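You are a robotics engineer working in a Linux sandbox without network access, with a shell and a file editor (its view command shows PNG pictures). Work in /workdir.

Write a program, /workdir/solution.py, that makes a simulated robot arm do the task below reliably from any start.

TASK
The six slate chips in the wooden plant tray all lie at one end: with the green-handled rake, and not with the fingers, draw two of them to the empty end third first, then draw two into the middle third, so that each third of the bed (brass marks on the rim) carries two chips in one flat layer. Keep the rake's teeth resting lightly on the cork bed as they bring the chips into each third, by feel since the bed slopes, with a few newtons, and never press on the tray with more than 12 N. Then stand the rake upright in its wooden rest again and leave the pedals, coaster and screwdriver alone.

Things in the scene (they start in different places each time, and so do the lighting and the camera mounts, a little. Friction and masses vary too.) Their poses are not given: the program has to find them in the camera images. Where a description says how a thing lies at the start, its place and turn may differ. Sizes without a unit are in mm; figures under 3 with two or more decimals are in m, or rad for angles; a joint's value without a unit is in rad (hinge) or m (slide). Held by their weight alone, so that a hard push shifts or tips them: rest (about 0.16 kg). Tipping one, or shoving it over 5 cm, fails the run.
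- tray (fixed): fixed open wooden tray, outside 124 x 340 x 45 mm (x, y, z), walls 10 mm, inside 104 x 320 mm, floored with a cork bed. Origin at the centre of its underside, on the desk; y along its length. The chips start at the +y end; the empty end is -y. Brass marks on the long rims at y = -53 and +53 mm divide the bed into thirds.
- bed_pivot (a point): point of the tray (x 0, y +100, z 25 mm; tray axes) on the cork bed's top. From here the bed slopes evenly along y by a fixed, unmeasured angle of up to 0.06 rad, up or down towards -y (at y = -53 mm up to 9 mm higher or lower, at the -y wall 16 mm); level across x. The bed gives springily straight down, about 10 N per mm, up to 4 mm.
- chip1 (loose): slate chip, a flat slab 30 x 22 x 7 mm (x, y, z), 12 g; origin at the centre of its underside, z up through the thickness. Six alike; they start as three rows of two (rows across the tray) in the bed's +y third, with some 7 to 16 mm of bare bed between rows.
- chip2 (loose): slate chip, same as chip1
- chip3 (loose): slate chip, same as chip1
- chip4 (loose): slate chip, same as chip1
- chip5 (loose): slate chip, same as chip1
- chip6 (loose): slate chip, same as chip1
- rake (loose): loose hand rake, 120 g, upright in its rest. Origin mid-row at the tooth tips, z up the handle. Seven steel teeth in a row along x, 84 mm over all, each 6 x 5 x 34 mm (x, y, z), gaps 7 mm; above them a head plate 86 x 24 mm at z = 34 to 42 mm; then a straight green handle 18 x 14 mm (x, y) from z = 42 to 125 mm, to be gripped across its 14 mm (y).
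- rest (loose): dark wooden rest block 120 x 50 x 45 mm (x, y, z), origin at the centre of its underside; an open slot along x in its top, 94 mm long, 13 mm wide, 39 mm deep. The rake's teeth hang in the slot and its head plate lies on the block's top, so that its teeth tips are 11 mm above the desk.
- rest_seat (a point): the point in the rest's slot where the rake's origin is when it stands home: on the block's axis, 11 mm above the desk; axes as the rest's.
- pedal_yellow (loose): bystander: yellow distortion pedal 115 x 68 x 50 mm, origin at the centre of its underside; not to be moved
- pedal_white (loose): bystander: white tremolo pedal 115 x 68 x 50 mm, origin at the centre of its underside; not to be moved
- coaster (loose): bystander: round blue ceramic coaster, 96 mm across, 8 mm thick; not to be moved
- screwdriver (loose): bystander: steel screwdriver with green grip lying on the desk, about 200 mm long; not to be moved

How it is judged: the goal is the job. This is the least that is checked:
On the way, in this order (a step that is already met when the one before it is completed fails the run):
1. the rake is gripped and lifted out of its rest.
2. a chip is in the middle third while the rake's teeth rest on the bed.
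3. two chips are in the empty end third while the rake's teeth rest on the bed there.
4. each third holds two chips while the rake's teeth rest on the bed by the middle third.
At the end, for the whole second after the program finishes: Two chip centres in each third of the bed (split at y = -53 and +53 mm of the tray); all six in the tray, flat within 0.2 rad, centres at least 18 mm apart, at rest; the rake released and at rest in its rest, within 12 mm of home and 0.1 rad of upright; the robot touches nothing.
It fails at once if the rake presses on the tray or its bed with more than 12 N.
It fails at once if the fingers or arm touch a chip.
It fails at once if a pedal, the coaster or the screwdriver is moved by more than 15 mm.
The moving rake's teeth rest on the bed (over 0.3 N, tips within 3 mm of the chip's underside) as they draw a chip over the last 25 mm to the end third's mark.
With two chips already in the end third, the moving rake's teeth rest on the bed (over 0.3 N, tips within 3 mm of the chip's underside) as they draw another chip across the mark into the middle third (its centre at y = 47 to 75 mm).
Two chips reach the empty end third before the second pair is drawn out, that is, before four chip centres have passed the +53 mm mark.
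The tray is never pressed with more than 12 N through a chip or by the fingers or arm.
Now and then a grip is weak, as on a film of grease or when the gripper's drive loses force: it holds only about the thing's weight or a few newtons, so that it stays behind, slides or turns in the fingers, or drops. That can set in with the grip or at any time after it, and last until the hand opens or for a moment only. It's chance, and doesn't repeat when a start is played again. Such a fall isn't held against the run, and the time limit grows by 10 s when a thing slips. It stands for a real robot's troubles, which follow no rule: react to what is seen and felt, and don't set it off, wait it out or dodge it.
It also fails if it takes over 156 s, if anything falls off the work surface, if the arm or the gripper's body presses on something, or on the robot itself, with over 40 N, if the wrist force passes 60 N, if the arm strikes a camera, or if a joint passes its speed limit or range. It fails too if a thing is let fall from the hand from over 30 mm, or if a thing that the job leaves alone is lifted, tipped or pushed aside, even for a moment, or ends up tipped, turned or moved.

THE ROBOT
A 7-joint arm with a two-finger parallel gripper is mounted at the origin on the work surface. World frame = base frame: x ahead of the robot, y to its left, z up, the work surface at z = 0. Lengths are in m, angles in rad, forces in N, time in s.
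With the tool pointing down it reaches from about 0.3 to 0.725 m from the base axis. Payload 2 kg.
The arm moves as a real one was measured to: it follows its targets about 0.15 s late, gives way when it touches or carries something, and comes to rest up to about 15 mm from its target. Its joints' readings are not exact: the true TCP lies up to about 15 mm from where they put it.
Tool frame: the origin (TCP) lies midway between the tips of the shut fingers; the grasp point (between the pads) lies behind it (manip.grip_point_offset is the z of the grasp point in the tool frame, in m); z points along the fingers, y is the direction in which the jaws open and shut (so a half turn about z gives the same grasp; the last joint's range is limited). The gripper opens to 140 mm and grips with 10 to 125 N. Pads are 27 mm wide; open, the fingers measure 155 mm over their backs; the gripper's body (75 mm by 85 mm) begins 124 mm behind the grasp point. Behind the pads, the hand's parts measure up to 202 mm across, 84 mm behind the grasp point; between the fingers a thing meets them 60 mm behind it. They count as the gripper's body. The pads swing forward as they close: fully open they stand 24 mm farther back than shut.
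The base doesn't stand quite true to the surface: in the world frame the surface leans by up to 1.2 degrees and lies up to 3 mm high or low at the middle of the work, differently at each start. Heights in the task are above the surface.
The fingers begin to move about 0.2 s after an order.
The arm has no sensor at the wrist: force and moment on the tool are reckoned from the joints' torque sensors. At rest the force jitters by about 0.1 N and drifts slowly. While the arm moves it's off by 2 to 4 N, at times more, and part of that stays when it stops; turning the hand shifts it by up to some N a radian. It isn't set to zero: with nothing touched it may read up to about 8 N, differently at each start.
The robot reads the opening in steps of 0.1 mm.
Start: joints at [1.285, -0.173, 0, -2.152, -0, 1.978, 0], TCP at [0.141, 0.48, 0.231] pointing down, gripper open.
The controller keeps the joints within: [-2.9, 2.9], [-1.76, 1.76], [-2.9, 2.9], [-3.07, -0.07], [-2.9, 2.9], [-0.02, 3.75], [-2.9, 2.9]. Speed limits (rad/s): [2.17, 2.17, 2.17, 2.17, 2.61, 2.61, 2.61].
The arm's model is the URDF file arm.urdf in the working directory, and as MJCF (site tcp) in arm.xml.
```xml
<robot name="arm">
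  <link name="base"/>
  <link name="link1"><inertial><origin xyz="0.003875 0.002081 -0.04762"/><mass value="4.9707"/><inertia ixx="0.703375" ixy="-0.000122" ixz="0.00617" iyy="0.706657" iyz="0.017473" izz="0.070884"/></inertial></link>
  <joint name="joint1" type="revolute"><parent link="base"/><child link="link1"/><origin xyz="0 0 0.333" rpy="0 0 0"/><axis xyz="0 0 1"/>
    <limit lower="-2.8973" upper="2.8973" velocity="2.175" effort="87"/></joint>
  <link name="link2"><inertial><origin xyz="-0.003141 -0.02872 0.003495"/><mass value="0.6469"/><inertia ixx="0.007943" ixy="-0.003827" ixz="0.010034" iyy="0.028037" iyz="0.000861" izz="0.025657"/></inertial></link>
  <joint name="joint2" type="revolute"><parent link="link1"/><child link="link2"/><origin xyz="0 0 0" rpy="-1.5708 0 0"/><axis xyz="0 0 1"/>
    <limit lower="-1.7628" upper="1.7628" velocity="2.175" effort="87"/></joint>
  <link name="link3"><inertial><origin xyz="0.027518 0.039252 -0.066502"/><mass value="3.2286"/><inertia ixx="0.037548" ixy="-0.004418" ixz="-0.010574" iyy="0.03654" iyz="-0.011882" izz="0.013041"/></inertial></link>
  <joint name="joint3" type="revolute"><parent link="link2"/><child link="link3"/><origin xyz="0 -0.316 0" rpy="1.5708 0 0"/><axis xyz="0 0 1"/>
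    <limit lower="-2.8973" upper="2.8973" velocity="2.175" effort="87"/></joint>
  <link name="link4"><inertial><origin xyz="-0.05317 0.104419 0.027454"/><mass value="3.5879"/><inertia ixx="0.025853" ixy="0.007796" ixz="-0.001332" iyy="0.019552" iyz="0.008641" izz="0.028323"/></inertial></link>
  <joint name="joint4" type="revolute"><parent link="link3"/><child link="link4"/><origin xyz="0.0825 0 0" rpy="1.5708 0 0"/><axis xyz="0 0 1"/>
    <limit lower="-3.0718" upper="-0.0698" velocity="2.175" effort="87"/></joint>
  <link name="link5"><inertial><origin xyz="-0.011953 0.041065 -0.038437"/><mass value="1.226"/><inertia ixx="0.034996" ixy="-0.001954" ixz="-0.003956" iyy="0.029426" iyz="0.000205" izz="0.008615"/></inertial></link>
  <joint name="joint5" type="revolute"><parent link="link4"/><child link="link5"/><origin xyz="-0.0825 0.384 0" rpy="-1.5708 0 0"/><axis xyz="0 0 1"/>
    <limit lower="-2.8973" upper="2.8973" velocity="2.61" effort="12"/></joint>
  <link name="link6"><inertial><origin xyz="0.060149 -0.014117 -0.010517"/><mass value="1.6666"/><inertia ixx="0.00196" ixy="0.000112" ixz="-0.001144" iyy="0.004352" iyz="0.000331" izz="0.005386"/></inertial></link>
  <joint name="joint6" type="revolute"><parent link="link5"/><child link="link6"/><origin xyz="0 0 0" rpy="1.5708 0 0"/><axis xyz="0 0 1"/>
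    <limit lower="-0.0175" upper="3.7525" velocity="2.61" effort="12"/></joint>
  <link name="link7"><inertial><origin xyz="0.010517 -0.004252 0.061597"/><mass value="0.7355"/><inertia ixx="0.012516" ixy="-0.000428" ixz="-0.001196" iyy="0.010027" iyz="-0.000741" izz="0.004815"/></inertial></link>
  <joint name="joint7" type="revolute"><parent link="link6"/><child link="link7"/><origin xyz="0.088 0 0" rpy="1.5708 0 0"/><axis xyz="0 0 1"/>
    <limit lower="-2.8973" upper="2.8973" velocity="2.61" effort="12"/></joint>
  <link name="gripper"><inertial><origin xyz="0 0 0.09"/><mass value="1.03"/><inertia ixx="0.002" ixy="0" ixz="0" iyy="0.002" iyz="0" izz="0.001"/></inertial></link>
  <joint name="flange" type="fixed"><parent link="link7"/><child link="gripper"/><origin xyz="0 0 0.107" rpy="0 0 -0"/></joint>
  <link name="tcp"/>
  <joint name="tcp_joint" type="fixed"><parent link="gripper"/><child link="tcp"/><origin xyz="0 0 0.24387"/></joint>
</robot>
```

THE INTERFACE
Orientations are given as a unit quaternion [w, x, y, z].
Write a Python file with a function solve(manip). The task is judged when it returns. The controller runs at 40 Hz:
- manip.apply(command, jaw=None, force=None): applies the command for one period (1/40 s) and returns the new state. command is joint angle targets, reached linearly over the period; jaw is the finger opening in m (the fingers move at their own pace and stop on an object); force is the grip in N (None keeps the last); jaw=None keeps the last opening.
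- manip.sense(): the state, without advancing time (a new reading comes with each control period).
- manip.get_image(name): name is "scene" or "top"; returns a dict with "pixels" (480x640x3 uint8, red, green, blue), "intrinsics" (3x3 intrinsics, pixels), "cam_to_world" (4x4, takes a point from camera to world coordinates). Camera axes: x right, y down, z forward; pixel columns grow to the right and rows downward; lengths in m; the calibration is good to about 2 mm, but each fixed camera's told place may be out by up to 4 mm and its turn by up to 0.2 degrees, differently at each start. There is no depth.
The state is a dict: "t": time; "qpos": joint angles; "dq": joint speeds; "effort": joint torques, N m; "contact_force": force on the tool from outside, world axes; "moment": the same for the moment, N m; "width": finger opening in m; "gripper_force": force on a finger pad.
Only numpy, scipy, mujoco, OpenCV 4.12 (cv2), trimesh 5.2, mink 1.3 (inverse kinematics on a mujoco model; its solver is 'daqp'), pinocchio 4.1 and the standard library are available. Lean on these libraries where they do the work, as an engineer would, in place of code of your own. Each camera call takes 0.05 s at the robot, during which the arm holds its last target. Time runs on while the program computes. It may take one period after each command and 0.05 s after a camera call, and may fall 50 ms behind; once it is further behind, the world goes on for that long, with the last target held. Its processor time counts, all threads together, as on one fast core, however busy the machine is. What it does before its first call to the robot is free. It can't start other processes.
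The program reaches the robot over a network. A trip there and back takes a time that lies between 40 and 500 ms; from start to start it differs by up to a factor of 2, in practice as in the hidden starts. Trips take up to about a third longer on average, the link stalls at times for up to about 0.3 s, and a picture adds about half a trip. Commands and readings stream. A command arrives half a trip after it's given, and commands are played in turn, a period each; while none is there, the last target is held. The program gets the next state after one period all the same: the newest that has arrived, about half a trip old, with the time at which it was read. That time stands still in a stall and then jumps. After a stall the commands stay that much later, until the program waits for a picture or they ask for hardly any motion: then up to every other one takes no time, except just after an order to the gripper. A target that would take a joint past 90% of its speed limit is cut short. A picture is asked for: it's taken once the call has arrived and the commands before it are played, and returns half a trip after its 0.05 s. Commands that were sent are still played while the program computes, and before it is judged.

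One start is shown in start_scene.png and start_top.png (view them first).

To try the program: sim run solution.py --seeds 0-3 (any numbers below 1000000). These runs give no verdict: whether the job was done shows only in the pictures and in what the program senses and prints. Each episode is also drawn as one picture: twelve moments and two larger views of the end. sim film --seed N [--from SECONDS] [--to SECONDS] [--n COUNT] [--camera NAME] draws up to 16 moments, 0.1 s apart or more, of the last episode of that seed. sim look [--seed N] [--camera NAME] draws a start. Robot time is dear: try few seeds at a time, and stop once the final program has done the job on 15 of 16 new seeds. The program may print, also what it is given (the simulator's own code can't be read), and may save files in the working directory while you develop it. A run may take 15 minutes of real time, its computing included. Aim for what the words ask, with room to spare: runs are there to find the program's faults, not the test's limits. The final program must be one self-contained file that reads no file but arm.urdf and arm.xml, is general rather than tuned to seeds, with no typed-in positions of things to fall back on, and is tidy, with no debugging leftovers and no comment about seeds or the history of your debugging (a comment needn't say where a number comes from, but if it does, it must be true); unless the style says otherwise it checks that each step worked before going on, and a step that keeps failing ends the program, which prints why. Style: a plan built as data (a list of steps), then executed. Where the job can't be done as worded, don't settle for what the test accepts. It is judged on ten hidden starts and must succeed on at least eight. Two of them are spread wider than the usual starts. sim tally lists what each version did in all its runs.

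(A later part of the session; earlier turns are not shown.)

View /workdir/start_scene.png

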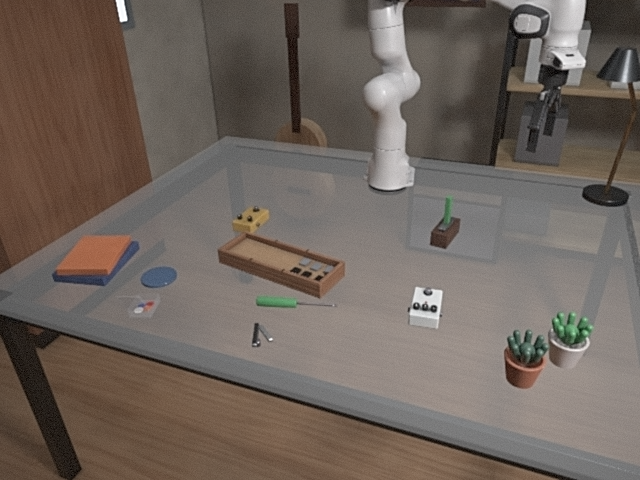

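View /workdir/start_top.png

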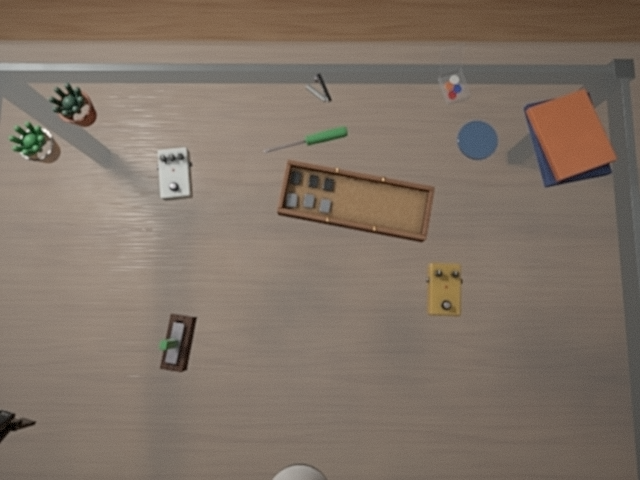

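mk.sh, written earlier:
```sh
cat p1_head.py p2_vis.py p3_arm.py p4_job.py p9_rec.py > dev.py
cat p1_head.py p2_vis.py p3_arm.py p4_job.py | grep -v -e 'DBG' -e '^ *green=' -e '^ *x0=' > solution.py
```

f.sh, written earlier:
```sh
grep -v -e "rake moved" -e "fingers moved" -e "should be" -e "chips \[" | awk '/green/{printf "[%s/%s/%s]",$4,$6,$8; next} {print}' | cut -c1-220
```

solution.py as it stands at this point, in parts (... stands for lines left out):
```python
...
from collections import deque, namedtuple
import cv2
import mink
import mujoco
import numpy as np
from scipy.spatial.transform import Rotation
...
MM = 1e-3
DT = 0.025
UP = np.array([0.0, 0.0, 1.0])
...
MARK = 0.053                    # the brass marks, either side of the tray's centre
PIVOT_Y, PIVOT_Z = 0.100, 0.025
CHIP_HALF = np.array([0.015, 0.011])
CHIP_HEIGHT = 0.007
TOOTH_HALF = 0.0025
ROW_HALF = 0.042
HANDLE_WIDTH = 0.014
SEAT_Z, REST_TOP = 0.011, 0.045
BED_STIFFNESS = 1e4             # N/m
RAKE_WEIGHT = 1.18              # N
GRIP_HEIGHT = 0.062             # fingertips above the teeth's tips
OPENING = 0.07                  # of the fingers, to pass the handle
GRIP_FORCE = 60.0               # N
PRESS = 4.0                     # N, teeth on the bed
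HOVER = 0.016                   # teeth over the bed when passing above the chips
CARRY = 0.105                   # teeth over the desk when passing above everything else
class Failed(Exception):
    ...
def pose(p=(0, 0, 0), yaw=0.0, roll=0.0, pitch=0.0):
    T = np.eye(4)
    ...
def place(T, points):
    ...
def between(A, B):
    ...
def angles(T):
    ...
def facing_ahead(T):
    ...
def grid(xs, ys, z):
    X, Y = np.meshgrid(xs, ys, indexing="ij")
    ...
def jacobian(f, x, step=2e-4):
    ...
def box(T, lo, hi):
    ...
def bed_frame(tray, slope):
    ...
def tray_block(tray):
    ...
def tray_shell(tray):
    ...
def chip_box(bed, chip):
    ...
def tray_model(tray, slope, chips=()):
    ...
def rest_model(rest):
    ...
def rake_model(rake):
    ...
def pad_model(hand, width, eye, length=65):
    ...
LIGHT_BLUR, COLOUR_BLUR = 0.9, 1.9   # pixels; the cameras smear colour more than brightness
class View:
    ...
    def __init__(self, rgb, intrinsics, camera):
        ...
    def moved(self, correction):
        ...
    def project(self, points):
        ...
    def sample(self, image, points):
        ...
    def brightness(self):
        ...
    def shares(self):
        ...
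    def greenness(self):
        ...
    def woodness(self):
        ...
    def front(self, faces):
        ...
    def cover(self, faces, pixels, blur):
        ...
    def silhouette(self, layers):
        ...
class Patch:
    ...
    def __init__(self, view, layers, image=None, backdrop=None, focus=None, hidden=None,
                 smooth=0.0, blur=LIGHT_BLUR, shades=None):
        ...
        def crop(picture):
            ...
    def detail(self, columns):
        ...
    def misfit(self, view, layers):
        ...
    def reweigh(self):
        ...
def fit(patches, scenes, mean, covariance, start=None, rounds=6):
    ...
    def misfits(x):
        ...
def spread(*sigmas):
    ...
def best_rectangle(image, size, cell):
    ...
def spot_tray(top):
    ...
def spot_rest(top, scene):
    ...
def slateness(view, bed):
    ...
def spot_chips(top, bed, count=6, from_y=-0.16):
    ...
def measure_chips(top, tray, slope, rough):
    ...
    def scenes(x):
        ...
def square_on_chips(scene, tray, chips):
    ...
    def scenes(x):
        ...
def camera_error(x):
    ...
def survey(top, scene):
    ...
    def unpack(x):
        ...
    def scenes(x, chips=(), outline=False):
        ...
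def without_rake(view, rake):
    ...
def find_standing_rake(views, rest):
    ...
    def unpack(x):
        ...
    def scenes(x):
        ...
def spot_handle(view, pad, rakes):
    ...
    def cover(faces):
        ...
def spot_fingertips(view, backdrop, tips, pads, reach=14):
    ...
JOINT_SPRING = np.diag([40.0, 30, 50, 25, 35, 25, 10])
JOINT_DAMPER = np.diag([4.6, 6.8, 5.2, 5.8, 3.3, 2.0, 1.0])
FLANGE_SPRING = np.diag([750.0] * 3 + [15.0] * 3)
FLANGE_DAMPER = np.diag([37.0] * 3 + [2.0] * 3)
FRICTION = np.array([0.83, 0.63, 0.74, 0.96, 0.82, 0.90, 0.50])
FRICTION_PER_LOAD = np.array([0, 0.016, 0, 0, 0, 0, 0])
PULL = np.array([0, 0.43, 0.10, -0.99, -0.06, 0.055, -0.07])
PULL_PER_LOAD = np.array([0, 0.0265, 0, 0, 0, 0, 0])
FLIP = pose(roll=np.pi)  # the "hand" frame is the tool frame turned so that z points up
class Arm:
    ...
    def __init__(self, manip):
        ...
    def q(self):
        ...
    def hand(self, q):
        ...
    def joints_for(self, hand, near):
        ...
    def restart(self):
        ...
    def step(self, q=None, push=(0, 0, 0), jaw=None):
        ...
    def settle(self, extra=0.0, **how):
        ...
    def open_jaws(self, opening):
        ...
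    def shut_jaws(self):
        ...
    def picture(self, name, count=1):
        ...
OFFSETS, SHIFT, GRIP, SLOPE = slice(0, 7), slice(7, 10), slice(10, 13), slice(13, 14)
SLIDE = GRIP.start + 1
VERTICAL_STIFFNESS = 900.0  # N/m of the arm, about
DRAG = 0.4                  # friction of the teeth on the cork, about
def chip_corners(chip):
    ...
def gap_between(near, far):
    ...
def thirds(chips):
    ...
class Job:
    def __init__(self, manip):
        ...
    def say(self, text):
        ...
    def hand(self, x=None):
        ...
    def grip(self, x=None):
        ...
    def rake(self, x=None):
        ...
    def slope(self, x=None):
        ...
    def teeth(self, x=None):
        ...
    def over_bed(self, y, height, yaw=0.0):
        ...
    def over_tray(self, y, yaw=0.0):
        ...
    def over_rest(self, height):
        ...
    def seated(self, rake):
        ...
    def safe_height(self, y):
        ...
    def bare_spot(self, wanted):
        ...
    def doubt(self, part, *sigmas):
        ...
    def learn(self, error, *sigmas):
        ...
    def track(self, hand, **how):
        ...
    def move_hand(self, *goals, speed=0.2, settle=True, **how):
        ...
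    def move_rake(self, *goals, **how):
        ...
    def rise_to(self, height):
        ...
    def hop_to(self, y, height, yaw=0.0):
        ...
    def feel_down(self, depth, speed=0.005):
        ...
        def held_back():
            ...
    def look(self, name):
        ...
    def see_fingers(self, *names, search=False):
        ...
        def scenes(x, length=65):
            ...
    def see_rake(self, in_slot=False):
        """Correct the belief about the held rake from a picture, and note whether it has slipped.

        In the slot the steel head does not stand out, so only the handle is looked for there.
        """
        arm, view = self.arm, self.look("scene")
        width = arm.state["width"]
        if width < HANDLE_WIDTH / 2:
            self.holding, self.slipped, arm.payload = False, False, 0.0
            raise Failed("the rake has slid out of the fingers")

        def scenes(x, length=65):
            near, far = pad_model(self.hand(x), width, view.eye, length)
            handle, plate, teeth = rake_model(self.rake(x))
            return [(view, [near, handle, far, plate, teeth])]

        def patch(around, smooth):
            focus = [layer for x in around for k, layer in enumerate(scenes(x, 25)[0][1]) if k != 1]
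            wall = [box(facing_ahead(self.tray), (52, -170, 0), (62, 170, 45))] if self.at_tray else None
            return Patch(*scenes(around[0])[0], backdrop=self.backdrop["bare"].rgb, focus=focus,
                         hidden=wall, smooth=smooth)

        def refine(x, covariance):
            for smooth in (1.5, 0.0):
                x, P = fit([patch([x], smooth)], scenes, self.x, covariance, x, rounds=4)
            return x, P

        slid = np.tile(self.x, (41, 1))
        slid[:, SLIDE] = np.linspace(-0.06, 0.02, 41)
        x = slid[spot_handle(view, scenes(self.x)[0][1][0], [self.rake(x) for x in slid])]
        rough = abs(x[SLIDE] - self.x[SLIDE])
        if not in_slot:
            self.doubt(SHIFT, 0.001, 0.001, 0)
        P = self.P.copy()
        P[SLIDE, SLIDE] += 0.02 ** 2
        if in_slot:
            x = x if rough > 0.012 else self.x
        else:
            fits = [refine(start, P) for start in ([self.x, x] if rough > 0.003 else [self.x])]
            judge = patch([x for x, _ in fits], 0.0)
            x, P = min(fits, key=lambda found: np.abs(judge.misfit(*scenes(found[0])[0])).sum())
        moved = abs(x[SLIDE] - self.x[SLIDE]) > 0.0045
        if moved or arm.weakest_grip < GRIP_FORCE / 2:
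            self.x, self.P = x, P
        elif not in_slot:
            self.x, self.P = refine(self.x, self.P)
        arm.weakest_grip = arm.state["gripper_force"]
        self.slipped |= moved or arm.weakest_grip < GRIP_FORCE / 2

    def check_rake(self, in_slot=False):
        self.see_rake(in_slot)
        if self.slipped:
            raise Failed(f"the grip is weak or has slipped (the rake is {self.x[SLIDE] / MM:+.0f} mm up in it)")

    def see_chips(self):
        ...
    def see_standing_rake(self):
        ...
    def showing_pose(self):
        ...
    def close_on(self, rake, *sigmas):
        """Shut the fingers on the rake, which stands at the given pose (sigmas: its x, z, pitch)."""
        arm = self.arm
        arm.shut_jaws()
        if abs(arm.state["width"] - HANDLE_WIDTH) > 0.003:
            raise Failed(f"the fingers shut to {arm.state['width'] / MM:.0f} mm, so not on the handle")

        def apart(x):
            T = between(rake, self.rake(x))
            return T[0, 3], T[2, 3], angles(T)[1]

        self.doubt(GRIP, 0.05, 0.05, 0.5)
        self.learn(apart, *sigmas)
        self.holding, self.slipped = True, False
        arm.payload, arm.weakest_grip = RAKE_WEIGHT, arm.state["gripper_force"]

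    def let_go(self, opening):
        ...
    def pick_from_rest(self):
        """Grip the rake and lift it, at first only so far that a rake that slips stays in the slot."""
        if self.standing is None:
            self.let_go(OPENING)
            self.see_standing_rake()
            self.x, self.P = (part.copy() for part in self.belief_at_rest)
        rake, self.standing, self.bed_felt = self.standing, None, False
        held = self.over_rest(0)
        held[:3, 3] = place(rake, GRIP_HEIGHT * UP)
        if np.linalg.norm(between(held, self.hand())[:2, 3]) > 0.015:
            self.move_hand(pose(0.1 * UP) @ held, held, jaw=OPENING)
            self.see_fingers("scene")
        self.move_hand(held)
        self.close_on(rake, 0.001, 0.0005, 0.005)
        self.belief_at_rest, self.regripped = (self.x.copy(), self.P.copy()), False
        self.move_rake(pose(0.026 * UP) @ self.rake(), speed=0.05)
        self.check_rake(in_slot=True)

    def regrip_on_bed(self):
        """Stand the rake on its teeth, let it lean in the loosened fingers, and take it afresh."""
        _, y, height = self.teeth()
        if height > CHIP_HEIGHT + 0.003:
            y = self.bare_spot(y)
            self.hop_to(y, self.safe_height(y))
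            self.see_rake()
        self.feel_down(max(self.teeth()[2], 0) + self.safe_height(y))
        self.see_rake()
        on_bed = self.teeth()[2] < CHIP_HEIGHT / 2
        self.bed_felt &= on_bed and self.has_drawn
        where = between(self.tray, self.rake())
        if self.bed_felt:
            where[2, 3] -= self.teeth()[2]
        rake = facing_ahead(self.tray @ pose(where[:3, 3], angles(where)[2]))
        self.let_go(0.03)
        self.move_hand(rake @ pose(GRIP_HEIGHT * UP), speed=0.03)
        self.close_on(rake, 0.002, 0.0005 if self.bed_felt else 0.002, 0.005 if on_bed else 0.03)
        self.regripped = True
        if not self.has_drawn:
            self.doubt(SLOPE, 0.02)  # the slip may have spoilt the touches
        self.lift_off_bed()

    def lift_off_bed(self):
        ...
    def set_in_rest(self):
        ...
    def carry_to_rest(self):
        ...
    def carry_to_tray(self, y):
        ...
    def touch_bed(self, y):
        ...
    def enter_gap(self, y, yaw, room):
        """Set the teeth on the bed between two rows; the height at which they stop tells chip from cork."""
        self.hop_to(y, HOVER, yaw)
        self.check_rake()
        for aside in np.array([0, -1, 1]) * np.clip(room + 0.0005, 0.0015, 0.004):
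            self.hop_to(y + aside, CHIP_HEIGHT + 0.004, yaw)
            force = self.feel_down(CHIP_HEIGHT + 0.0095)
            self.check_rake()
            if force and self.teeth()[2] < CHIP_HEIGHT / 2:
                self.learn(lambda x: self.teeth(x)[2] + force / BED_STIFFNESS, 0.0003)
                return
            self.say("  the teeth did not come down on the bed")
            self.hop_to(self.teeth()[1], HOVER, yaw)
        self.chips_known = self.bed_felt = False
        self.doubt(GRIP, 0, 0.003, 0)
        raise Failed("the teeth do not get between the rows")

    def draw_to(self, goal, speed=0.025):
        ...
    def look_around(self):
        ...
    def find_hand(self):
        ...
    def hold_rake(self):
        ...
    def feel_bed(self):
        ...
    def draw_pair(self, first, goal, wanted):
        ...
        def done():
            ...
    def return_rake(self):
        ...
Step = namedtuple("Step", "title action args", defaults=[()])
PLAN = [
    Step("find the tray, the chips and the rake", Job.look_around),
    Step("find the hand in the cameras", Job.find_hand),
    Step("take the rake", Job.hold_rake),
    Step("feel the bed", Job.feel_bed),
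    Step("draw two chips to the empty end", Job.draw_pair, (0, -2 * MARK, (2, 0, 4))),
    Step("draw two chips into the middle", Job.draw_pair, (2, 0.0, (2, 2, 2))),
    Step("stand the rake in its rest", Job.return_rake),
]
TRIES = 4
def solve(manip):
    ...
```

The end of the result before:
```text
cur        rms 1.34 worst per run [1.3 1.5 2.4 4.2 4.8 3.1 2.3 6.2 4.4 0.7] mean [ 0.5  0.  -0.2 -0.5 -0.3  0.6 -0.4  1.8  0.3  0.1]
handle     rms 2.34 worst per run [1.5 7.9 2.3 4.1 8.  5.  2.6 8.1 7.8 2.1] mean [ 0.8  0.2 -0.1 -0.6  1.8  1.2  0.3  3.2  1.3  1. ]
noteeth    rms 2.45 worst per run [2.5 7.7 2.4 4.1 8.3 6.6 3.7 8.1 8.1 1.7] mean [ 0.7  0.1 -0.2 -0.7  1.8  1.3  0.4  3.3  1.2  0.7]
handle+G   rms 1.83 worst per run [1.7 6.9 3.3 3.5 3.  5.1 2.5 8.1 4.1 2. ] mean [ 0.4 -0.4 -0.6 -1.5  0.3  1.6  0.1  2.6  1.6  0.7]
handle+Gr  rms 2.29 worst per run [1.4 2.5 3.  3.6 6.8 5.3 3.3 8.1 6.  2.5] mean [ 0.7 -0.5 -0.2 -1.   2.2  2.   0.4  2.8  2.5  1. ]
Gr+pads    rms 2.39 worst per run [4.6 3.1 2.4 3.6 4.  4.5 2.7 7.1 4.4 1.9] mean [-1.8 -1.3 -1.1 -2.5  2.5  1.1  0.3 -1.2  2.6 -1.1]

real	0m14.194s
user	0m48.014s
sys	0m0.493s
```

```bash
cd /workdir; python - <<'E'
s=open('p4_job.py').read()
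def rep(a,b):
    global s
    assert s.count(a)==1,(a,s.count(a)); s=s.replace(a,b)
rep("moved = abs(x[SLIDE] - self.x[SLIDE]) > 0.0045","slipping = abs(x[SLIDE] - self.x[SLIDE]) > 0.0075 or arm.weakest_grip < GRIP_FORCE / 2")
rep('''        if moved or arm.weakest_grip < GRIP_FORCE / 2:
            self.x, self.P = x, P
''','''        if slipping:
            self.x, self.P, self.slipped = x, P, True
''')
rep('''        self.slipped |= moved or arm.weakest_grip < GRIP_FORCE / 2
''','')
rep('''        on_bed = self.teeth()[2] < CHIP_HEIGHT / 2
        self.bed_felt &= on_bed and self.has_drawn
        where = between(self.tray, self.rake())
        if self.bed_felt:
            where[2, 3] -= self.teeth()[2]
''','''        where = between(self.tray, self.rake())
''')
rep("self.close_on(rake, 0.002, 0.0005 if self.bed_felt else 0.002, 0.005 if on_bed else 0.03)","self.close_on(rake, 0.002, 0.002, 0.005)")
rep("        self.holding, self.slipped = True, False\n","        self.holding, self.slipped, self.bed_felt = True, False, False\n")
rep("rake, self.standing, self.bed_felt = self.standing, None, False","rake, self.standing = self.standing, None")
rep('''        self.hop_to(y, HOVER, yaw)
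        self.check_rake()
        for aside''','''        if self.teeth()[2] < 2 * HOVER:  # a rake that trailed on the bed would sweep the rows together
            self.hop_to(self.bare_spot(y), HOVER, yaw)
            self.check_rake()
        self.hop_to(y, HOVER, yaw)
        self.check_rake()
        for aside''')
rep('''            if force and self.teeth()[2] < CHIP_HEIGHT / 2:
''','''            if self.teeth()[2] < -0.003:
                self.slipped = True
                raise Failed("the hand went lower than the bed allows, so the rake has slid up in it")
            if force and self.teeth()[2] < CHIP_HEIGHT / 2:
''')
rep('''raise Failed(f"the grip is weak or has slipped (the rake is {self.x[SLIDE] / MM:+.0f} mm up in it)")''','''raise Failed(f"the grip is weak or has slipped (by {abs(self.x[SLIDE]) / MM:.0f} mm)")''')
open('p4_job.py','w').write(s)
E
sh mk.sh; sed -n '/^class Job/,$p' solution.py; awk 'length>110' solution.py
```

```text
class Job:
    def __init__(self, manip):
        self.arm = Arm(manip)
        self.x = np.zeros(14)
        self.P = spread([0.015] * 7, [0.004] * 3, [0.001] * 3, 0.04)
        self.belief_at_rest = None  # x and P as they were when the hand was last at the rest
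        self.tray = self.rest = self.chips = None
        self.scene_turn = self.chips_turn = np.eye(4)  # corrections of the scene camera's aim
        self.backdrop = {}
        self.force_zero = 0.0
        self.standing = None        # the rake's pose while it is known to stand in its rest
        self.holding = self.slipped = self.regripped = False
        self.at_tray = self.bed_felt = self.has_drawn = self.chips_known = False

    def say(self, text):
        print(f"{self.arm.state['t']:6.1f} s  {text}")

    # ---- what is believed

    def hand(self, x=None):
        x = self.x if x is None else x
        T = self.arm.hand(self.arm.q + x[OFFSETS])
        T[:3, 3] += x[SHIFT]
        return T

    def grip(self, x=None):
        """The rake's pose in the hand. It twists about a point 20 mm up the pads."""
        along, slide, twist = (self.x if x is None else x)[GRIP]
        return pose((along, 0, slide + 0.02), pitch=twist) @ pose(-(GRIP_HEIGHT + 0.02) * UP)

    def rake(self, x=None):
        return self.hand(x) @ self.grip(x)

    def slope(self, x=None):
        return (self.x if x is None else x)[SLOPE].item()

    def teeth(self, x=None):
        """The middle of the teeth's tips: x, y in the tray, and height over the bed."""
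        p = between(self.tray, self.rake(x))[:3, 3]
        return p - (PIVOT_Z + self.slope(x) * (p[1] - PIVOT_Y)) * UP

    def over_bed(self, y, height, yaw=0.0):
        """Pose of the rake upright on the tray's centre line, its teeth so high over the bed."""
        z = PIVOT_Z + self.slope() * (y - PIVOT_Y) + height
        return facing_ahead(self.tray @ pose((0, y, z), yaw))

    def over_tray(self, y, yaw=0.0):
        return facing_ahead(self.tray @ pose((0, y, CARRY), yaw))

    def over_rest(self, height):
        """Pose of the rake upright, so high over its seat."""
        return facing_ahead(self.rest @ pose((SEAT_Z + height) * UP))

    def seated(self, rake):
        """The rake's pose, with the height and uprightness that it has when its head lies on the rest."""
        x, y, _ = between(self.over_rest(0), rake)[:3, 3]
        return self.over_rest(0) @ pose((x, y, 0))

    def safe_height(self, y):
        """A height over the bed at y that surely is clear of it."""
        ahead = y - self.teeth()[1]
        _, H = jacobian(lambda x: self.teeth(x)[2:] - self.slope(x) * ahead, self.x)
        return 0.003 + 2.5 * np.sqrt((H @ self.P @ H.T).item())

    def bare_spot(self, wanted):
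        """The y nearest to the wanted one where the teeth can come down well clear of all chips."""
        ys = np.arange(-0.13, 0.13, 0.005)
        ys = ys[np.abs(ys[:, None] - self.chips[:, 1]).min(1) > 0.028]
        return ys[np.abs(ys - wanted).argmin()]

    def doubt(self, part, *sigmas):
        self.P[part, part] += spread(*sigmas)

    def learn(self, error, *sigmas):
        """Kalman update with the knowledge that error(x) is zero."""
        r, H = jacobian(lambda x: np.atleast_1d(error(x)), self.x)
        gain = self.P @ H.T @ np.linalg.inv(H @ self.P @ H.T + spread(*sigmas))
        self.x, self.P = self.x - gain @ r, self.P - gain @ H @ self.P

    # ---- moving

    def track(self, hand, **how):
        q = self.arm.joints_for(pose(-self.x[SHIFT]) @ hand, self.arm.reference + self.x[OFFSETS])
        self.arm.step(q - self.x[OFFSETS], **how)

    def move_hand(self, *goals, speed=0.2, settle=True, **how):
        """Through the goals, stopping at each. Long moves swing round the base."""
        self.arm.restart()
        start = self.hand()
        for goal in goals:
            turn = Rotation.from_matrix(start[:3, :3].T @ goal[:3, :3]).as_rotvec()
            a, b = complex(*start[:2, 3]), complex(*goal[:2, 3])
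            length = np.linalg.norm(goal[:3, 3] - start[:3, 3])
            count = int(max(0.4 + length / speed, 1.8 * np.sqrt(np.linalg.norm(turn))) / DT)
            for u in np.arange(1, count + 1) / count:
                u = u ** 3 * (10 - 15 * u + 6 * u * u)
                xy = a * (b / a) ** u if abs(b - a) > 0.25 else a + (b - a) * u
                T = pose((xy.real, xy.imag, start[2, 3] + (goal[2, 3] - start[2, 3]) * u))
                T[:3, :3] = start[:3, :3] @ Rotation.from_rotvec(turn * u).as_matrix()
                self.track(T, **how)
            start = goal
        if settle:
            self.arm.settle()

    def move_rake(self, *goals, **how):
        self.move_hand(*[goal @ np.linalg.inv(self.grip()) for goal in goals], **how)

    def rise_to(self, height):
        """Waypoints (one or none) that take the rake straight up to a height over the desk."""
        rake = self.rake()
        short = height - between(self.tray, rake)[2, 3]
        return [pose(short * UP) @ rake] if short > 0.005 else []

    def hop_to(self, y, height, yaw=0.0):
        """Take the rake, which is in or over the tray, above the chips to a place over the bed."""
        _, y_now, height_now = self.teeth()
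        way = [self.over_bed(y_now, HOVER)] if height_now < HOVER - 0.003 else []
        if abs(y - y_now) > 0.005 and max(height, HOVER) < height_now - 0.02:
            way.append(self.over_bed(y, height_now, yaw))
        elif abs(y - y_now) > 0.005 and height < HOVER:
            way.append(self.over_bed(y, HOVER, yaw))
        self.move_rake(*way, self.over_bed(y, height, yaw), speed=0.12)

    def feel_down(self, depth, speed=0.005):
        """Lower the hand until the rake meets something; returns the force, or 0 if it met nothing.

        The force reading wanders as the arm moves, so it only helps to stop early. Contact is
        confirmed by how far the springy arm is held back.
        """
        arm = self.arm
        arm.restart()
        self.force_zero = np.mean(arm.moving_forces)
        start, gone = self.hand(), 0.0

        def held_back():
            return self.hand()[2, 3] - (start[2, 3] - gone)

        while gone < depth:
            felt = 0.0
            while gone < depth:
                gone += speed * DT
                self.track(pose(-gone * UP) @ start)
                felt += 0.25 * (arm.state["contact_force"][2] - self.force_zero - felt)
                sprung = VERTICAL_STIFFNESS * (held_back() - speed * arm.lag)
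                if sprung > 1.8 - np.clip(0.5 * (felt - 1), 0, 2):
                    break
            arm.settle()
            if held_back() > 1.5 * MM:
                return VERTICAL_STIFFNESS * held_back()
        return 0.0

    # ---- looking

    def look(self, name):
        view = self.arm.picture(name)
        if name == "scene":
            view = view.moved(self.scene_turn @ self.chips_turn if self.at_tray else self.scene_turn)
        return view

    def see_fingers(self, *names, search=False):
        """Correct the belief about the empty hand from pictures of its fingertips."""
        views = [self.look(name) for name in names]
        backdrops = [self.backdrop[name] for name in names]
        width = self.arm.state["width"]

        def scenes(x, length=65):
            return [(view, pad_model(self.hand(x), width, view.eye, length)) for view in views]

        self.doubt(SHIFT, [0.001] * 3)
        x = self.x.copy()
        if search:
            moves = [spot_fingertips(view, backdrop, tips, pads) for backdrop, (view, tips), (_, pads)
                     in zip(backdrops, scenes(x, 25), scenes(x))]
            rates = [jacobian(view.project, self.hand()[:3, 3])[1] for view in views]
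            x[SHIFT] += np.linalg.lstsq(np.vstack(rates), np.hstack(moves), rcond=None)[0]
        for smooth in (1.2, 0.0):
            patches = [Patch(view, pads, view.brightness(), backdrop.brightness(), tips, smooth=smooth)
                       for backdrop, (view, pads), (_, tips) in zip(backdrops, scenes(x), scenes(x, 22))]
            x, P = fit(patches, scenes, self.x, self.P, x, rounds=4)
        self.x, self.P = x, P

    def see_rake(self, in_slot=False):
        """Correct the belief about the held rake from a picture, and note whether it has slipped.

        In the slot the steel head does not stand out, so only the handle is looked for there.
        """
        arm, view = self.arm, self.look("scene")
        width = arm.state["width"]
        if width < HANDLE_WIDTH / 2:
            self.holding, self.slipped, arm.payload = False, False, 0.0
            raise Failed("the rake has slid out of the fingers")

        def scenes(x, length=65):
            near, far = pad_model(self.hand(x), width, view.eye, length)
            handle, plate, teeth = rake_model(self.rake(x))
            return [(view, [near, handle, far, plate, teeth])]

        def patch(around, smooth):
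            focus = [layer for x in around for k, layer in enumerate(scenes(x, 25)[0][1]) if k != 1]
            wall = [box(facing_ahead(self.tray), (52, -170, 0), (62, 170, 45))] if self.at_tray else None
            return Patch(*scenes(around[0])[0], backdrop=self.backdrop["bare"].rgb, focus=focus,
                         hidden=wall, smooth=smooth)

        def refine(x, covariance):
            for smooth in (1.5, 0.0):
                x, P = fit([patch([x], smooth)], scenes, self.x, covariance, x, rounds=4)
            return x, P

        slid = np.tile(self.x, (41, 1))
        slid[:, SLIDE] = np.linspace(-0.06, 0.02, 41)
        x = slid[spot_handle(view, scenes(self.x)[0][1][0], [self.rake(x) for x in slid])]
        rough = abs(x[SLIDE] - self.x[SLIDE])
        if not in_slot:
            self.doubt(SHIFT, 0.001, 0.001, 0)
        P = self.P.copy()
        P[SLIDE, SLIDE] += 0.02 ** 2
        if in_slot:
            x = x if rough > 0.012 else self.x
        else:
            fits = [refine(start, P) for start in ([self.x, x] if rough > 0.003 else [self.x])]
            judge = patch([x for x, _ in fits], 0.0)
            x, P = min(fits, key=lambda found: np.abs(judge.misfit(*scenes(found[0])[0])).sum())
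        slipping = abs(x[SLIDE] - self.x[SLIDE]) > 0.0075 or arm.weakest_grip < GRIP_FORCE / 2
        if slipping:
            self.x, self.P, self.slipped = x, P, True
        elif not in_slot:
            self.x, self.P = refine(self.x, self.P)
        arm.weakest_grip = arm.state["gripper_force"]

    def check_rake(self, in_slot=False):
        self.see_rake(in_slot)
        if self.slipped:
            raise Failed(f"the grip is weak or has slipped (by {abs(self.x[SLIDE]) / MM:.0f} mm)")

    def see_chips(self):
        """Swing the arm out of the top camera's way and measure all six chips."""
        ends = place(self.tray, [[0, 0.17, 0], [0, -0.17, 0]])
        bearing = np.arctan2(ends[:, 1], ends[:, 0]).max() + 0.15
        aside = self.over_tray(0)
        aside[:2, 3] = min(np.hypot(*self.tray[:2, 3]), 0.58) * np.array([np.cos(bearing), np.sin(bearing)])
        self.move_rake(*self.rise_to(CARRY), aside, settle=False)
        self.at_tray = False
        top = self.look("top")
        rough = spot_chips(top, bed_frame(self.tray, self.slope()))
        self.chips, self.chips_known = measure_chips(top, self.tray, self.slope(), rough), True
        self.say(f"  chips at y = {np.round(self.chips[:, 1] / MM).astype(int).tolist()} mm")

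    def see_standing_rake(self):
        """Take the empty hand aside and find the rake in its rest. Returns whether it is seated."""
        self.at_tray = False
        hand = self.hand()
        self.move_hand(pose(max(0.19 - hand[2, 3], 0) * UP) @ hand, self.showing_pose(), settle=False)
        top, scene = self.look("top"), self.look("scene")
        found = find_standing_rake([top, scene], self.rest)
        if found is None:
            raise Failed("the rake does not stand in its rest, and cannot be picked up where it fell")
        self.rest, rake, self.backdrop["scene"] = found[0], facing_ahead(found[1]), scene
        T = between(self.over_rest(0), rake)
        off, tilt = np.hypot(*T[:2, 3]), np.arccos(min(T[2, 2], 1))
        self.say(f"  the rake stands {off / MM:.0f} mm from home and {tilt:.2f} rad from upright")
        home = off < 0.010 and T[2, 3] < 0.005 and tilt < 0.08
        self.standing = self.seated(rake) if home else rake
        return home

    def showing_pose(self):
        """A hand pose near the rest in which both cameras see the fingertips against a light ground.

        The hand leans away from the top camera, which the wrist would otherwise block.
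        """
        options = []
        brightness = {name: cv2.erode(self.backdrop[name].brightness(), np.ones((17, 17)))
                      for name in ("top", "scene")}
        eye = self.backdrop["top"].eye
        side = np.sign(self.rest[1, 3] - eye[1])
        for dx in (0, -0.05, 0.05, -0.1, -0.15, -0.2, -0.25):
            for dy in (0.05, 0.1, 0, -0.05):
                tips = self.rest[:3, 3] + [dx, side * dy, 0.175]
                lean = max(0.6 - np.arctan2(abs(tips[1] - eye[1]), eye[2] - tips[2]), 0)
                hand = pose(tips, roll=-side * lean)
                wrist = np.hypot(*place(hand, 0.35 * UP)[:2])
                ground = min(self.backdrop[name].sample(image, tips[None, None]).item()
                             for name, image in brightness.items())
                cost = np.hypot(dx, dy - 0.05) + 0.01 * max(80 - ground, 0) + 10 * max(wrist - 0.7, 0)
                options.append((cost, hand))
        return min(options, key=lambda option: option[0])[1]

    # ---- holding the rake

    def close_on(self, rake, *sigmas):
        """Shut the fingers on the rake, which stands at the given pose (sigmas: its x, z, pitch)."""
        arm = self.arm
        arm.shut_jaws()
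        if abs(arm.state["width"] - HANDLE_WIDTH) > 0.003:
            raise Failed(f"the fingers shut to {arm.state['width'] / MM:.0f} mm, so not on the handle")

        def apart(x):
            T = between(rake, self.rake(x))
            return T[0, 3], T[2, 3], angles(T)[1]

        self.doubt(GRIP, 0.05, 0.05, 0.5)
        self.learn(apart, *sigmas)
        self.holding, self.slipped, self.bed_felt = True, False, False
        arm.payload, arm.weakest_grip = RAKE_WEIGHT, arm.state["gripper_force"]

    def let_go(self, opening):
        self.arm.open_jaws(opening)
        self.holding, self.slipped, self.arm.payload = False, False, 0.0

    def pick_from_rest(self):
        """Grip the rake and lift it, at first only so far that a rake that slips stays in the slot."""
        if self.standing is None:
            self.let_go(OPENING)
            self.see_standing_rake()
            self.x, self.P = (part.copy() for part in self.belief_at_rest)
        rake, self.standing = self.standing, None
        held = self.over_rest(0)
        held[:3, 3] = place(rake, GRIP_HEIGHT * UP)
        if np.linalg.norm(between(held, self.hand())[:2, 3]) > 0.015:
            self.move_hand(pose(0.1 * UP) @ held, held, jaw=OPENING)
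            self.see_fingers("scene")
        self.move_hand(held)
        self.close_on(rake, 0.001, 0.0005, 0.005)
        self.belief_at_rest, self.regripped = (self.x.copy(), self.P.copy()), False
        self.move_rake(pose(0.026 * UP) @ self.rake(), speed=0.05)
        self.check_rake(in_slot=True)

    def regrip_on_bed(self):
        """Stand the rake on its teeth, let it lean in the loosened fingers, and take it afresh."""
        _, y, height = self.teeth()
        if height > CHIP_HEIGHT + 0.003:
            y = self.bare_spot(y)
            self.hop_to(y, self.safe_height(y))
            self.see_rake()
        self.feel_down(max(self.teeth()[2], 0) + self.safe_height(y))
        self.see_rake()
        where = between(self.tray, self.rake())
        rake = facing_ahead(self.tray @ pose(where[:3, 3], angles(where)[2]))
        self.let_go(0.03)
        self.move_hand(rake @ pose(GRIP_HEIGHT * UP), speed=0.03)
        self.close_on(rake, 0.002, 0.002, 0.005)
        self.regripped = True
        if not self.has_drawn:
            self.doubt(SLOPE, 0.02)  # the slip may have spoilt the touches
        self.lift_off_bed()

    def lift_off_bed(self):
        """Only a little, so that a rake that stays behind is still between the fingers."""
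        self.move_rake(self.over_bed(self.teeth()[1] + 0.002, HOVER), speed=0.03)
        self.check_rake()

    def set_in_rest(self):
        """Lower the rake into the slot by feel and let go of it."""
        if between(self.rest, self.rake())[2, 3] > REST_TOP or self.at_tray:
            self.carry_to_rest()
        for dx, dy in np.array([(0, 0), (0, 3), (0, -3), (-4, 0), (4, 0)]) * MM:
            height = between(self.over_rest(0), self.rake())[2, 3]
            if dx or dy or height > REST_TOP - SEAT_Z:
                height = REST_TOP - SEAT_Z + 0.005
                above = self.over_rest(height) @ pose((dx, dy, 0))
                rake = self.rake()
                self.move_rake(pose((above[2, 3] - rake[2, 3]) * UP) @ rake, above)
            self.feel_down(height + 0.008, speed=0.008)
            self.see_rake(in_slot=True)
            if between(self.over_rest(0), self.rake())[2, 3] < 0.012:
                self.standing = self.seated(self.rake())
                self.let_go(OPENING)
                return
            self.say("  the teeth missed the slot")
        raise Failed("the teeth do not go into the slot")

    def carry_to_rest(self):
        """Back to the belief that held at the rest, apart from what has changed in the grip."""
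        way = self.rise_to(CARRY)
        x, P = (part.copy() for part in self.belief_at_rest)
        if self.regripped or abs(self.x[SLIDE] - x[SLIDE]) > 0.002:
            x[GRIP] = self.x[GRIP]
            P[GRIP, GRIP] += spread(0.002, 0.001, 0.01)
        self.x, self.P, self.at_tray, self.bed_felt = x, P, False, False
        self.move_rake(*way, self.over_rest(CARRY - SEAT_Z))
        self.see_rake()

    # ---- raking

    def carry_to_tray(self, y):
        if not self.at_tray:
            self.move_rake(*self.rise_to(CARRY), self.over_tray(y))
            self.at_tray = True
            if not self.bed_felt:
                self.doubt(SHIFT, [0.0015] * 3)
            self.check_rake()

    def touch_bed(self, y):
        height = self.safe_height(y)
        self.hop_to(y, height)
        force = self.feel_down(2 * height + 0.004)
        self.check_rake()
        if not force:
            raise Failed("the teeth did not meet the bed")
        self.learn(lambda x: self.teeth(x)[2] + force / BED_STIFFNESS, 0.0003)

    def enter_gap(self, y, yaw, room):
        """Set the teeth on the bed between two rows; the height at which they stop tells chip from cork."""
        if self.teeth()[2] < 2 * HOVER:  # a rake that trailed on the bed would sweep the rows together
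            self.hop_to(self.bare_spot(y), HOVER, yaw)
            self.check_rake()
        self.hop_to(y, HOVER, yaw)
        self.check_rake()
        for aside in np.array([0, -1, 1]) * np.clip(room + 0.0005, 0.0015, 0.004):
            self.hop_to(y + aside, CHIP_HEIGHT + 0.004, yaw)
            force = self.feel_down(CHIP_HEIGHT + 0.0095)
            self.check_rake()
            if self.teeth()[2] < -0.003:
                self.slipped = True
                raise Failed("the hand went lower than the bed allows, so the rake has slid up in it")
            if force and self.teeth()[2] < CHIP_HEIGHT / 2:
                self.learn(lambda x: self.teeth(x)[2] + force / BED_STIFFNESS, 0.0003)
                return
            self.say("  the teeth did not come down on the bed")
            self.hop_to(self.teeth()[1], HOVER, yaw)
        self.chips_known = self.bed_felt = False
        self.doubt(GRIP, 0, 0.003, 0)
        raise Failed("the teeth do not get between the rows")

    def draw_to(self, goal, speed=0.025):
        """Draw the rake along the bed, following the height it feels and holding the force on it."""
        arm = self.arm
        arm.restart()
        self.chips_known = False
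        y, yaw = self.teeth()[1], angles(between(facing_ahead(self.tray), self.rake()))[2]
        to_hand = np.linalg.inv(self.grip())
        t, height, press, forces = 0.0, self.teeth()[2], PRESS, []
        while y > goal:
            t += DT
            y -= speed * DT * min(t / 0.5, 1, np.sqrt((y - goal) / 0.006) + 0.05)
            _, y_felt, height_felt = self.teeth()
            forces.append(arm.state["contact_force"][2] - self.force_zero)
            if y_felt - y > speed * (arm.lag + 0.4) + 0.015 or np.mean(forces[-8:]) > 2.3 * PRESS:
                self.move_rake(self.over_bed(y_felt + 0.002, HOVER), speed=0.05)
                raise Failed("the rake met too much resistance")
            height = np.clip(height + DT / 0.8 * (height_felt - height), -0.008, 0.008)
            press = np.clip(press + 0.3 * DT * (PRESS - forces[-1]), PRESS - 1.0, PRESS + 1.5)
            push = self.tray[:3, :3] @ [0, -DRAG * PRESS * min(t / 0.5, 1), -press]
            self.track(self.over_bed(y, height, yaw * max(1 - t / 2, 0)) @ to_hand, push=push)
        arm.settle(push=-press * UP)
        self.has_drawn = True
        self.say(f"  drawn with {np.mean(forces):.1f} N on the bed")

    # ---- the plan's steps; each can be begun again from wherever it failed

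    def look_around(self):
        arm = self.arm
        began = arm.state["t"]
        top, scene = arm.picture("top", 2), arm.picture("scene", 2)
        arm.lag = (arm.state["t"] - began) / 4
        self.tray, self.rest, self.scene_turn = survey(top, scene)
        self.standing = self.over_rest(0)
        scene = scene.moved(self.scene_turn)
        self.backdrop = {"top": top, "scene": scene, "bare": without_rake(scene, self.standing)}
        self.chips = measure_chips(top, self.tray, 0, spot_chips(top, bed_frame(self.tray, 0)))
        if thirds(self.chips) != (0, 0, 6):
            raise Failed("the six chips do not all show at one end of the tray")
        self.chips_known, self.chips_turn = True, square_on_chips(scene, self.tray, self.chips)

    def find_hand(self):
        self.move_hand(self.showing_pose(), jaw=0.0, speed=0.3)
        self.see_fingers("top", "scene", search=True)
        self.belief_at_rest = self.x.copy(), self.P.copy()

    def hold_rake(self):
        """Have the rake firmly in hand, whatever has happened to it."""
        if self.holding and self.slipped:
            if self.at_tray:
                self.regrip_on_bed()
            else:
                self.set_in_rest()
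        if not self.holding:
            self.pick_from_rest()

    def feel_bed(self):
        """Touch the bare bed for its height and, unless that is known, its slope."""
        self.hold_rake()
        if self.bed_felt:
            return
        spots = [self.bare_spot(y) for y in (0.02, -0.05)]
        self.carry_to_tray(spots[0])
        self.touch_bed(spots[0])
        if self.P[SLOPE, SLOPE].item() > 0.008 ** 2:
            self.touch_bed(spots[1])
        self.bed_felt = True
        self.say(f"  the bed slopes by {self.slope():+.3f} rad")

    def draw_pair(self, first, goal, wanted):
        """Draw two chips (counted from the empty end) to y = goal, so that the thirds hold wanted."""
        def done():
            if not self.chips_known:
                self.see_chips()
            return thirds(self.chips) == wanted and np.abs(self.chips[first:first + 2, 1] - goal).max() < 0.04

        self.hold_rake()
        if done():
            return
        y, yaw, room = gap_between(self.chips[first:first + 2], self.chips[first + 2:])
        if y < goal + 0.03 or room < -0.002:
            raise Failed(f"the thirds hold {thirds(self.chips)} chips, and no pair can be drawn")
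        self.feel_bed()
        self.carry_to_tray(y)
        self.enter_gap(y, yaw, room)
        self.draw_to(goal + CHIP_HALF[1] + TOOTH_HALF)
        self.lift_off_bed()
        if not done():
            raise Failed(f"the thirds hold {thirds(self.chips)} chips")

    def return_rake(self):
        if self.holding:
            self.set_in_rest()
        if not self.see_standing_rake():
            self.pick_from_rest()
            self.move_rake(*self.rise_to(CARRY))
            raise Failed("the rake was not seated")


# ---------------------------------------------------------------- the plan

Step = namedtuple("Step", "title action args", defaults=[()])

PLAN = [
    Step("find the tray, the chips and the rake", Job.look_around),
    Step("find the hand in the cameras", Job.find_hand),
    Step("take the rake", Job.hold_rake),
    Step("feel the bed", Job.feel_bed),
    Step("draw two chips to the empty end", Job.draw_pair, (0, -2 * MARK, (2, 0, 4))),
    Step("draw two chips into the middle", Job.draw_pair, (2, 0.0, (2, 2, 2))),
    Step("stand the rake in its rest", Job.return_rake),
]
TRIES = 4


def solve(manip):
    job = Job(manip)
    for step in PLAN:
        job.say(step.title)
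        for _ in range(TRIES):
            try:
                step.action(job, *step.args)
                break
            except Failed as failure:
                reason = failure
                job.say(f"  failed: {reason}")
                job.arm.settle()
        else:
            job.say(f"giving up: could not {step.title}: {reason}")
            return
    job.say("done")
```

```bash
cd /workdir; python - <<'E'
s=open('p4_job.py').read()
def rep(a,b):
    global s
    assert s.count(a)==1,(a,s.count(a)); s=s.replace(a,b)
rep('''        _, y, height = self.teeth()
        if height > CHIP''','''        _, y, height = self.teeth()
        if height < CHIP_HEIGHT + 0.003 and abs(self.bare_spot(y) - y) > 0.01:
            self.chips_known = False
        if height > CHIP''')
rep('''        def done():
            if not self.chips_known:
                self.see_chips()
            return thirds(self.chips) == wanted and np.abs(self.chips[first:first + 2, 1] - goal).max() < 0.04
''','''        def done():
            if not self.chips_known:
                self.see_chips()
            off = np.abs(self.chips[first:first + 2, 1] - goal).max()
            return thirds(self.chips) == wanted and off < 0.045
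''')
open('p4_job.py','w').write(s)
E
sh mk.sh
(cat dev.py; echo "_hook('lift_off_bed',1,0,45,True); _hook('move_rake',1,0,40,True)") > i2.py
(cat dev.py; echo "_hook('enter_gap',1,0,35,True)") > i3.py
(cat dev.py; echo "_hook('carry_to_tray',1,75,20,True)") > i4.py
sim run i2.py --seeds 22 | tee logs/i2.txt | sh f.sh;  sim run i3.py --seeds 24 | tee logs/i3.txt| sh f.sh; sim run i4.py --seeds 25 | tee logs/i4.txt| sh f.sh
```

```text
seed 22: ran (154.61 s, 3.86 s of it while the program computed)
  peaks (forces smoothed over 0.04 s; joint_speed as a share of its limit): {'wrist_N': 9.04, 'joint_speed': 0.33}
  printed:
       0.0 s  find the tray, the chips and the rake
       3.2 s  pan [ 0.891  0.271 -0.   ] lag 0.80 tray [0.603 0.045 0.   ] [-0.002  0.001  0.065] rest [ 0.4    0.271 -0.   ] -0.16
       3.2 s  find the hand in the cameras
       8.4 s  take the rake
      15.2 s  INJECT move_rake 0 40 True
[-20.0/-20.0/58]      17.9 s    failed: the grip is weak or has slipped (by 20 mm)
      20.9 s    gone 8.6 held 8.2 F 5.7 teeth [-186.799  238.878   -6.695]
[2.0/0.0/58]      21.7 s    rake at [1.313 1.208 7.277]
[7.4/0.0/25]      28.9 s    failed: the grip is weak or has slipped (by 1 mm)
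      35.0 s    gone 33.8 held 3.3 F -1.6 teeth [-186.604  239.472  -18.679]
[11.4/0.0/25]      35.9 s    rake at [ 1.417  1.85  -4.671]
[6.5/0.0/39]      42.9 s  feel the bed
[0.5/4.4/39]      53.4 s    gone 15.6 held 4.4 F 6.5 teeth [ 1.35  20.17  -0.231]
[0.3/0.6/39]      60.4 s    gone 10.4 held 4.4 F 5.4 teeth [  0.298 -50.013  -1.612]
[2.1/-0.3/39]      61.3 s    the bed slopes by +0.009 rad
      61.3 s  draw two chips to the empty end
      61.3 s    gap 85.5 0.00 room 2.9
[0.1/0.1/39][4.0/-0.3/39]      73.4 s    gone 16.5 held 5.0 F 4.6 teeth [ 0.326 85.449 -1.178]
[5.9/6.0/39]      83.0 s    drawn with 4.0 N on the bed
      83.0 s  INJECT lift_off_bed 0 45 True
[-18.3/-15.1/39]      85.8 s    failed: the grip is weak or has slipped (by 13 mm)
      89.2 s    gone 6.9 held 4.7 F 1.1 teeth [  1.641 -90.357  -0.029]
[-1.2/0.4/58][1.9/0.9/58]     101.7 s    chips at y = [-104, -104, 103, 103, 142, 143] mm
     101.7 s  draw two chips into the middle
     101.7 s    gap 122.2 0.00 room 5.5
[1.1/2.2/58]     109.9 s    gone 8.4 held 4.9 F 5.7 teeth [ 0.333 20.109  1.16 ]
[0.5/-0.1/58]     110.7 s    the bed slopes by +0.005 rad
[0.8/0.9/58][2.6/-0.7/58]     122.5 s    gone 16.0 held 5.0 F 4.4 teeth [  0.09  122.255  -0.639]
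[2.5/-3.8/58]     129.2 s    drawn with 4.0 N on the bed
[-1.6/0.5/58]     135.4 s    chips at y = [-104, -104, 2, 2, 142, 143] mm
     135.4 s  stand the rake in its rest
[2.3/1.8/58]     146.5 s    gone 41.4 held 7.5 F 7.2 teeth [-187.295  238.69    -9.344]
[3.1/0.0/58]     147.5 s    rake at [0.926 0.944 4.671]
     152.7 s    the rake stands 3 mm from home and 0.02 rad from upright
     152.7 s  done
    logs/r_60_27.pkl
seed 22 drawn, picture: /workdir/pics/film_35_22.png
1 run
seed 24: ran (120.07 s, 3.74 s of it while the program computed)
  peaks (forces smoothed over 0.04 s; joint_speed as a share of its limit): {'wrist_N': 5.02, 'joint_speed': 0.6}
  printed:
       0.0 s  find the tray, the chips and the rake
       2.1 s  pan [0.621 0.879 0.   ] lag 0.54 tray [0.582 0.087 0.   ] [ 0.014 -0.013  0.003] rest [ 0.455 -0.23  -0.006] -0.08
       2.1 s  find the hand in the cameras
       7.8 s  take the rake
[-2.2/0.0/58]      15.4 s  feel the bed
[-2.2/-1.8/58]      25.1 s    gone 15.4 held 3.8 F 4.1 teeth [ 0.49  19.842  0.107]
[1.0/-0.3/58]      31.2 s    gone 10.8 held 3.5 F 2.9 teeth [  0.356 -50.405  -2.567]
[1.1/0.2/58]      31.9 s    the bed slopes by +0.017 rad
      31.9 s  draw two chips to the empty end
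      31.9 s    gap 86.4 -0.01 room 3.3
      31.9 s  INJECT enter_gap 0 35 True
[-12.9/-15.3/58]      34.9 s    failed: the grip is weak or has slipped (by 16 mm)
      37.2 s    gone 4.4 held 3.9 F 2.3 teeth [ 0.441 40.852  2.255]
[2.3/-2.1/58][0.1/-0.9/58]      44.0 s    gap 86.4 -0.01 room 3.3
      48.6 s    gone 10.6 held 4.3 F 3.0 teeth [ 0.37  19.268  0.581]
[0.8/-0.3/58]      54.5 s    gone 9.1 held 3.4 F 4.6 teeth [  0.382 -50.339  -1.532]
[0.9/0.3/58]      55.1 s    the bed slopes by +0.018 rad
[-0.9/-0.4/58][-0.9/-1.2/58]      65.2 s    gone 14.4 held 3.8 F 4.8 teeth [ 0.343 86.444  0.139]
[1.2/-2.4/58]      74.2 s    drawn with 4.1 N on the bed
[1.3/-0.8/58]      79.9 s    chips at y = [-110, -108, 104, 106, 144, 144] mm
      79.9 s  draw two chips into the middle
      79.9 s    gap 124.5 -0.02 room 4.3
[-0.5/0.5/58][1.4/-1.0/58]      89.4 s    gone 14.8 held 3.7 F 4.6 teeth [  0.23  124.363  -0.464]
[1.5/-2.0/58]      95.6 s    drawn with 4.1 N on the bed
[1.5/-1.6/58]     100.9 s    chips at y = [-110, -108, -3, -1, 144, 144] mm
     100.9 s  stand the rake in its rest
[-0.5/0.9/58]     113.5 s    gone 44.6 held 5.4 F 6.3 teeth [-128.577 -317.66   -14.644]
[-1.2/0.0/58]     114.1 s    rake at [-0.671 -1.524 -0.668]
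     118.3 s    the rake stands 2 mm from home and 0.03 rad from upright
     118.3 s  done
    logs/r_58_-23.pkl
seed 24 drawn, picture: /workdir/pics/film_36_24.png
1 run
seed 25: ran (42.9 s, 1.07 s of it while the program computed)
  peaks (forces smoothed over 0.04 s; joint_speed as a share of its limit): {'wrist_N': 4.43, 'joint_speed': 0.52}
  printed:
       0.0 s  find the tray, the chips and the rake
       2.9 s  pan [0.651 0.673 0.   ] lag 0.72 tray [ 0.478 -0.008  0.   ] [-0.011 -0.018 -0.056] rest [ 0.436 -0.427  0.004] 0.09
       2.9 s  find the hand in the cameras
       9.7 s  take the rake
[-0.6/0.0/58]      18.4 s  feel the bed
      18.4 s  INJECT carry_to_tray 75 20 True
      23.4 s    failed: the rake has slid out of the fingers
      30.6 s    failed: the rake does not stand in its rest, and cannot be picked up where it fell
      35.4 s    failed: the rake does not stand in its rest, and cannot be picked up where it fell
      40.1 s    failed: the rake does not stand in its rest, and cannot be picked up where it fell
      41.1 s  giving up: could not feel the bed: the rake does not stand in its rest, and cannot be picked up where it fell
    logs/r_48_-43.pkl
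seed 25 drawn, picture: /workdir/pics/film_37_25.png
1 run
```

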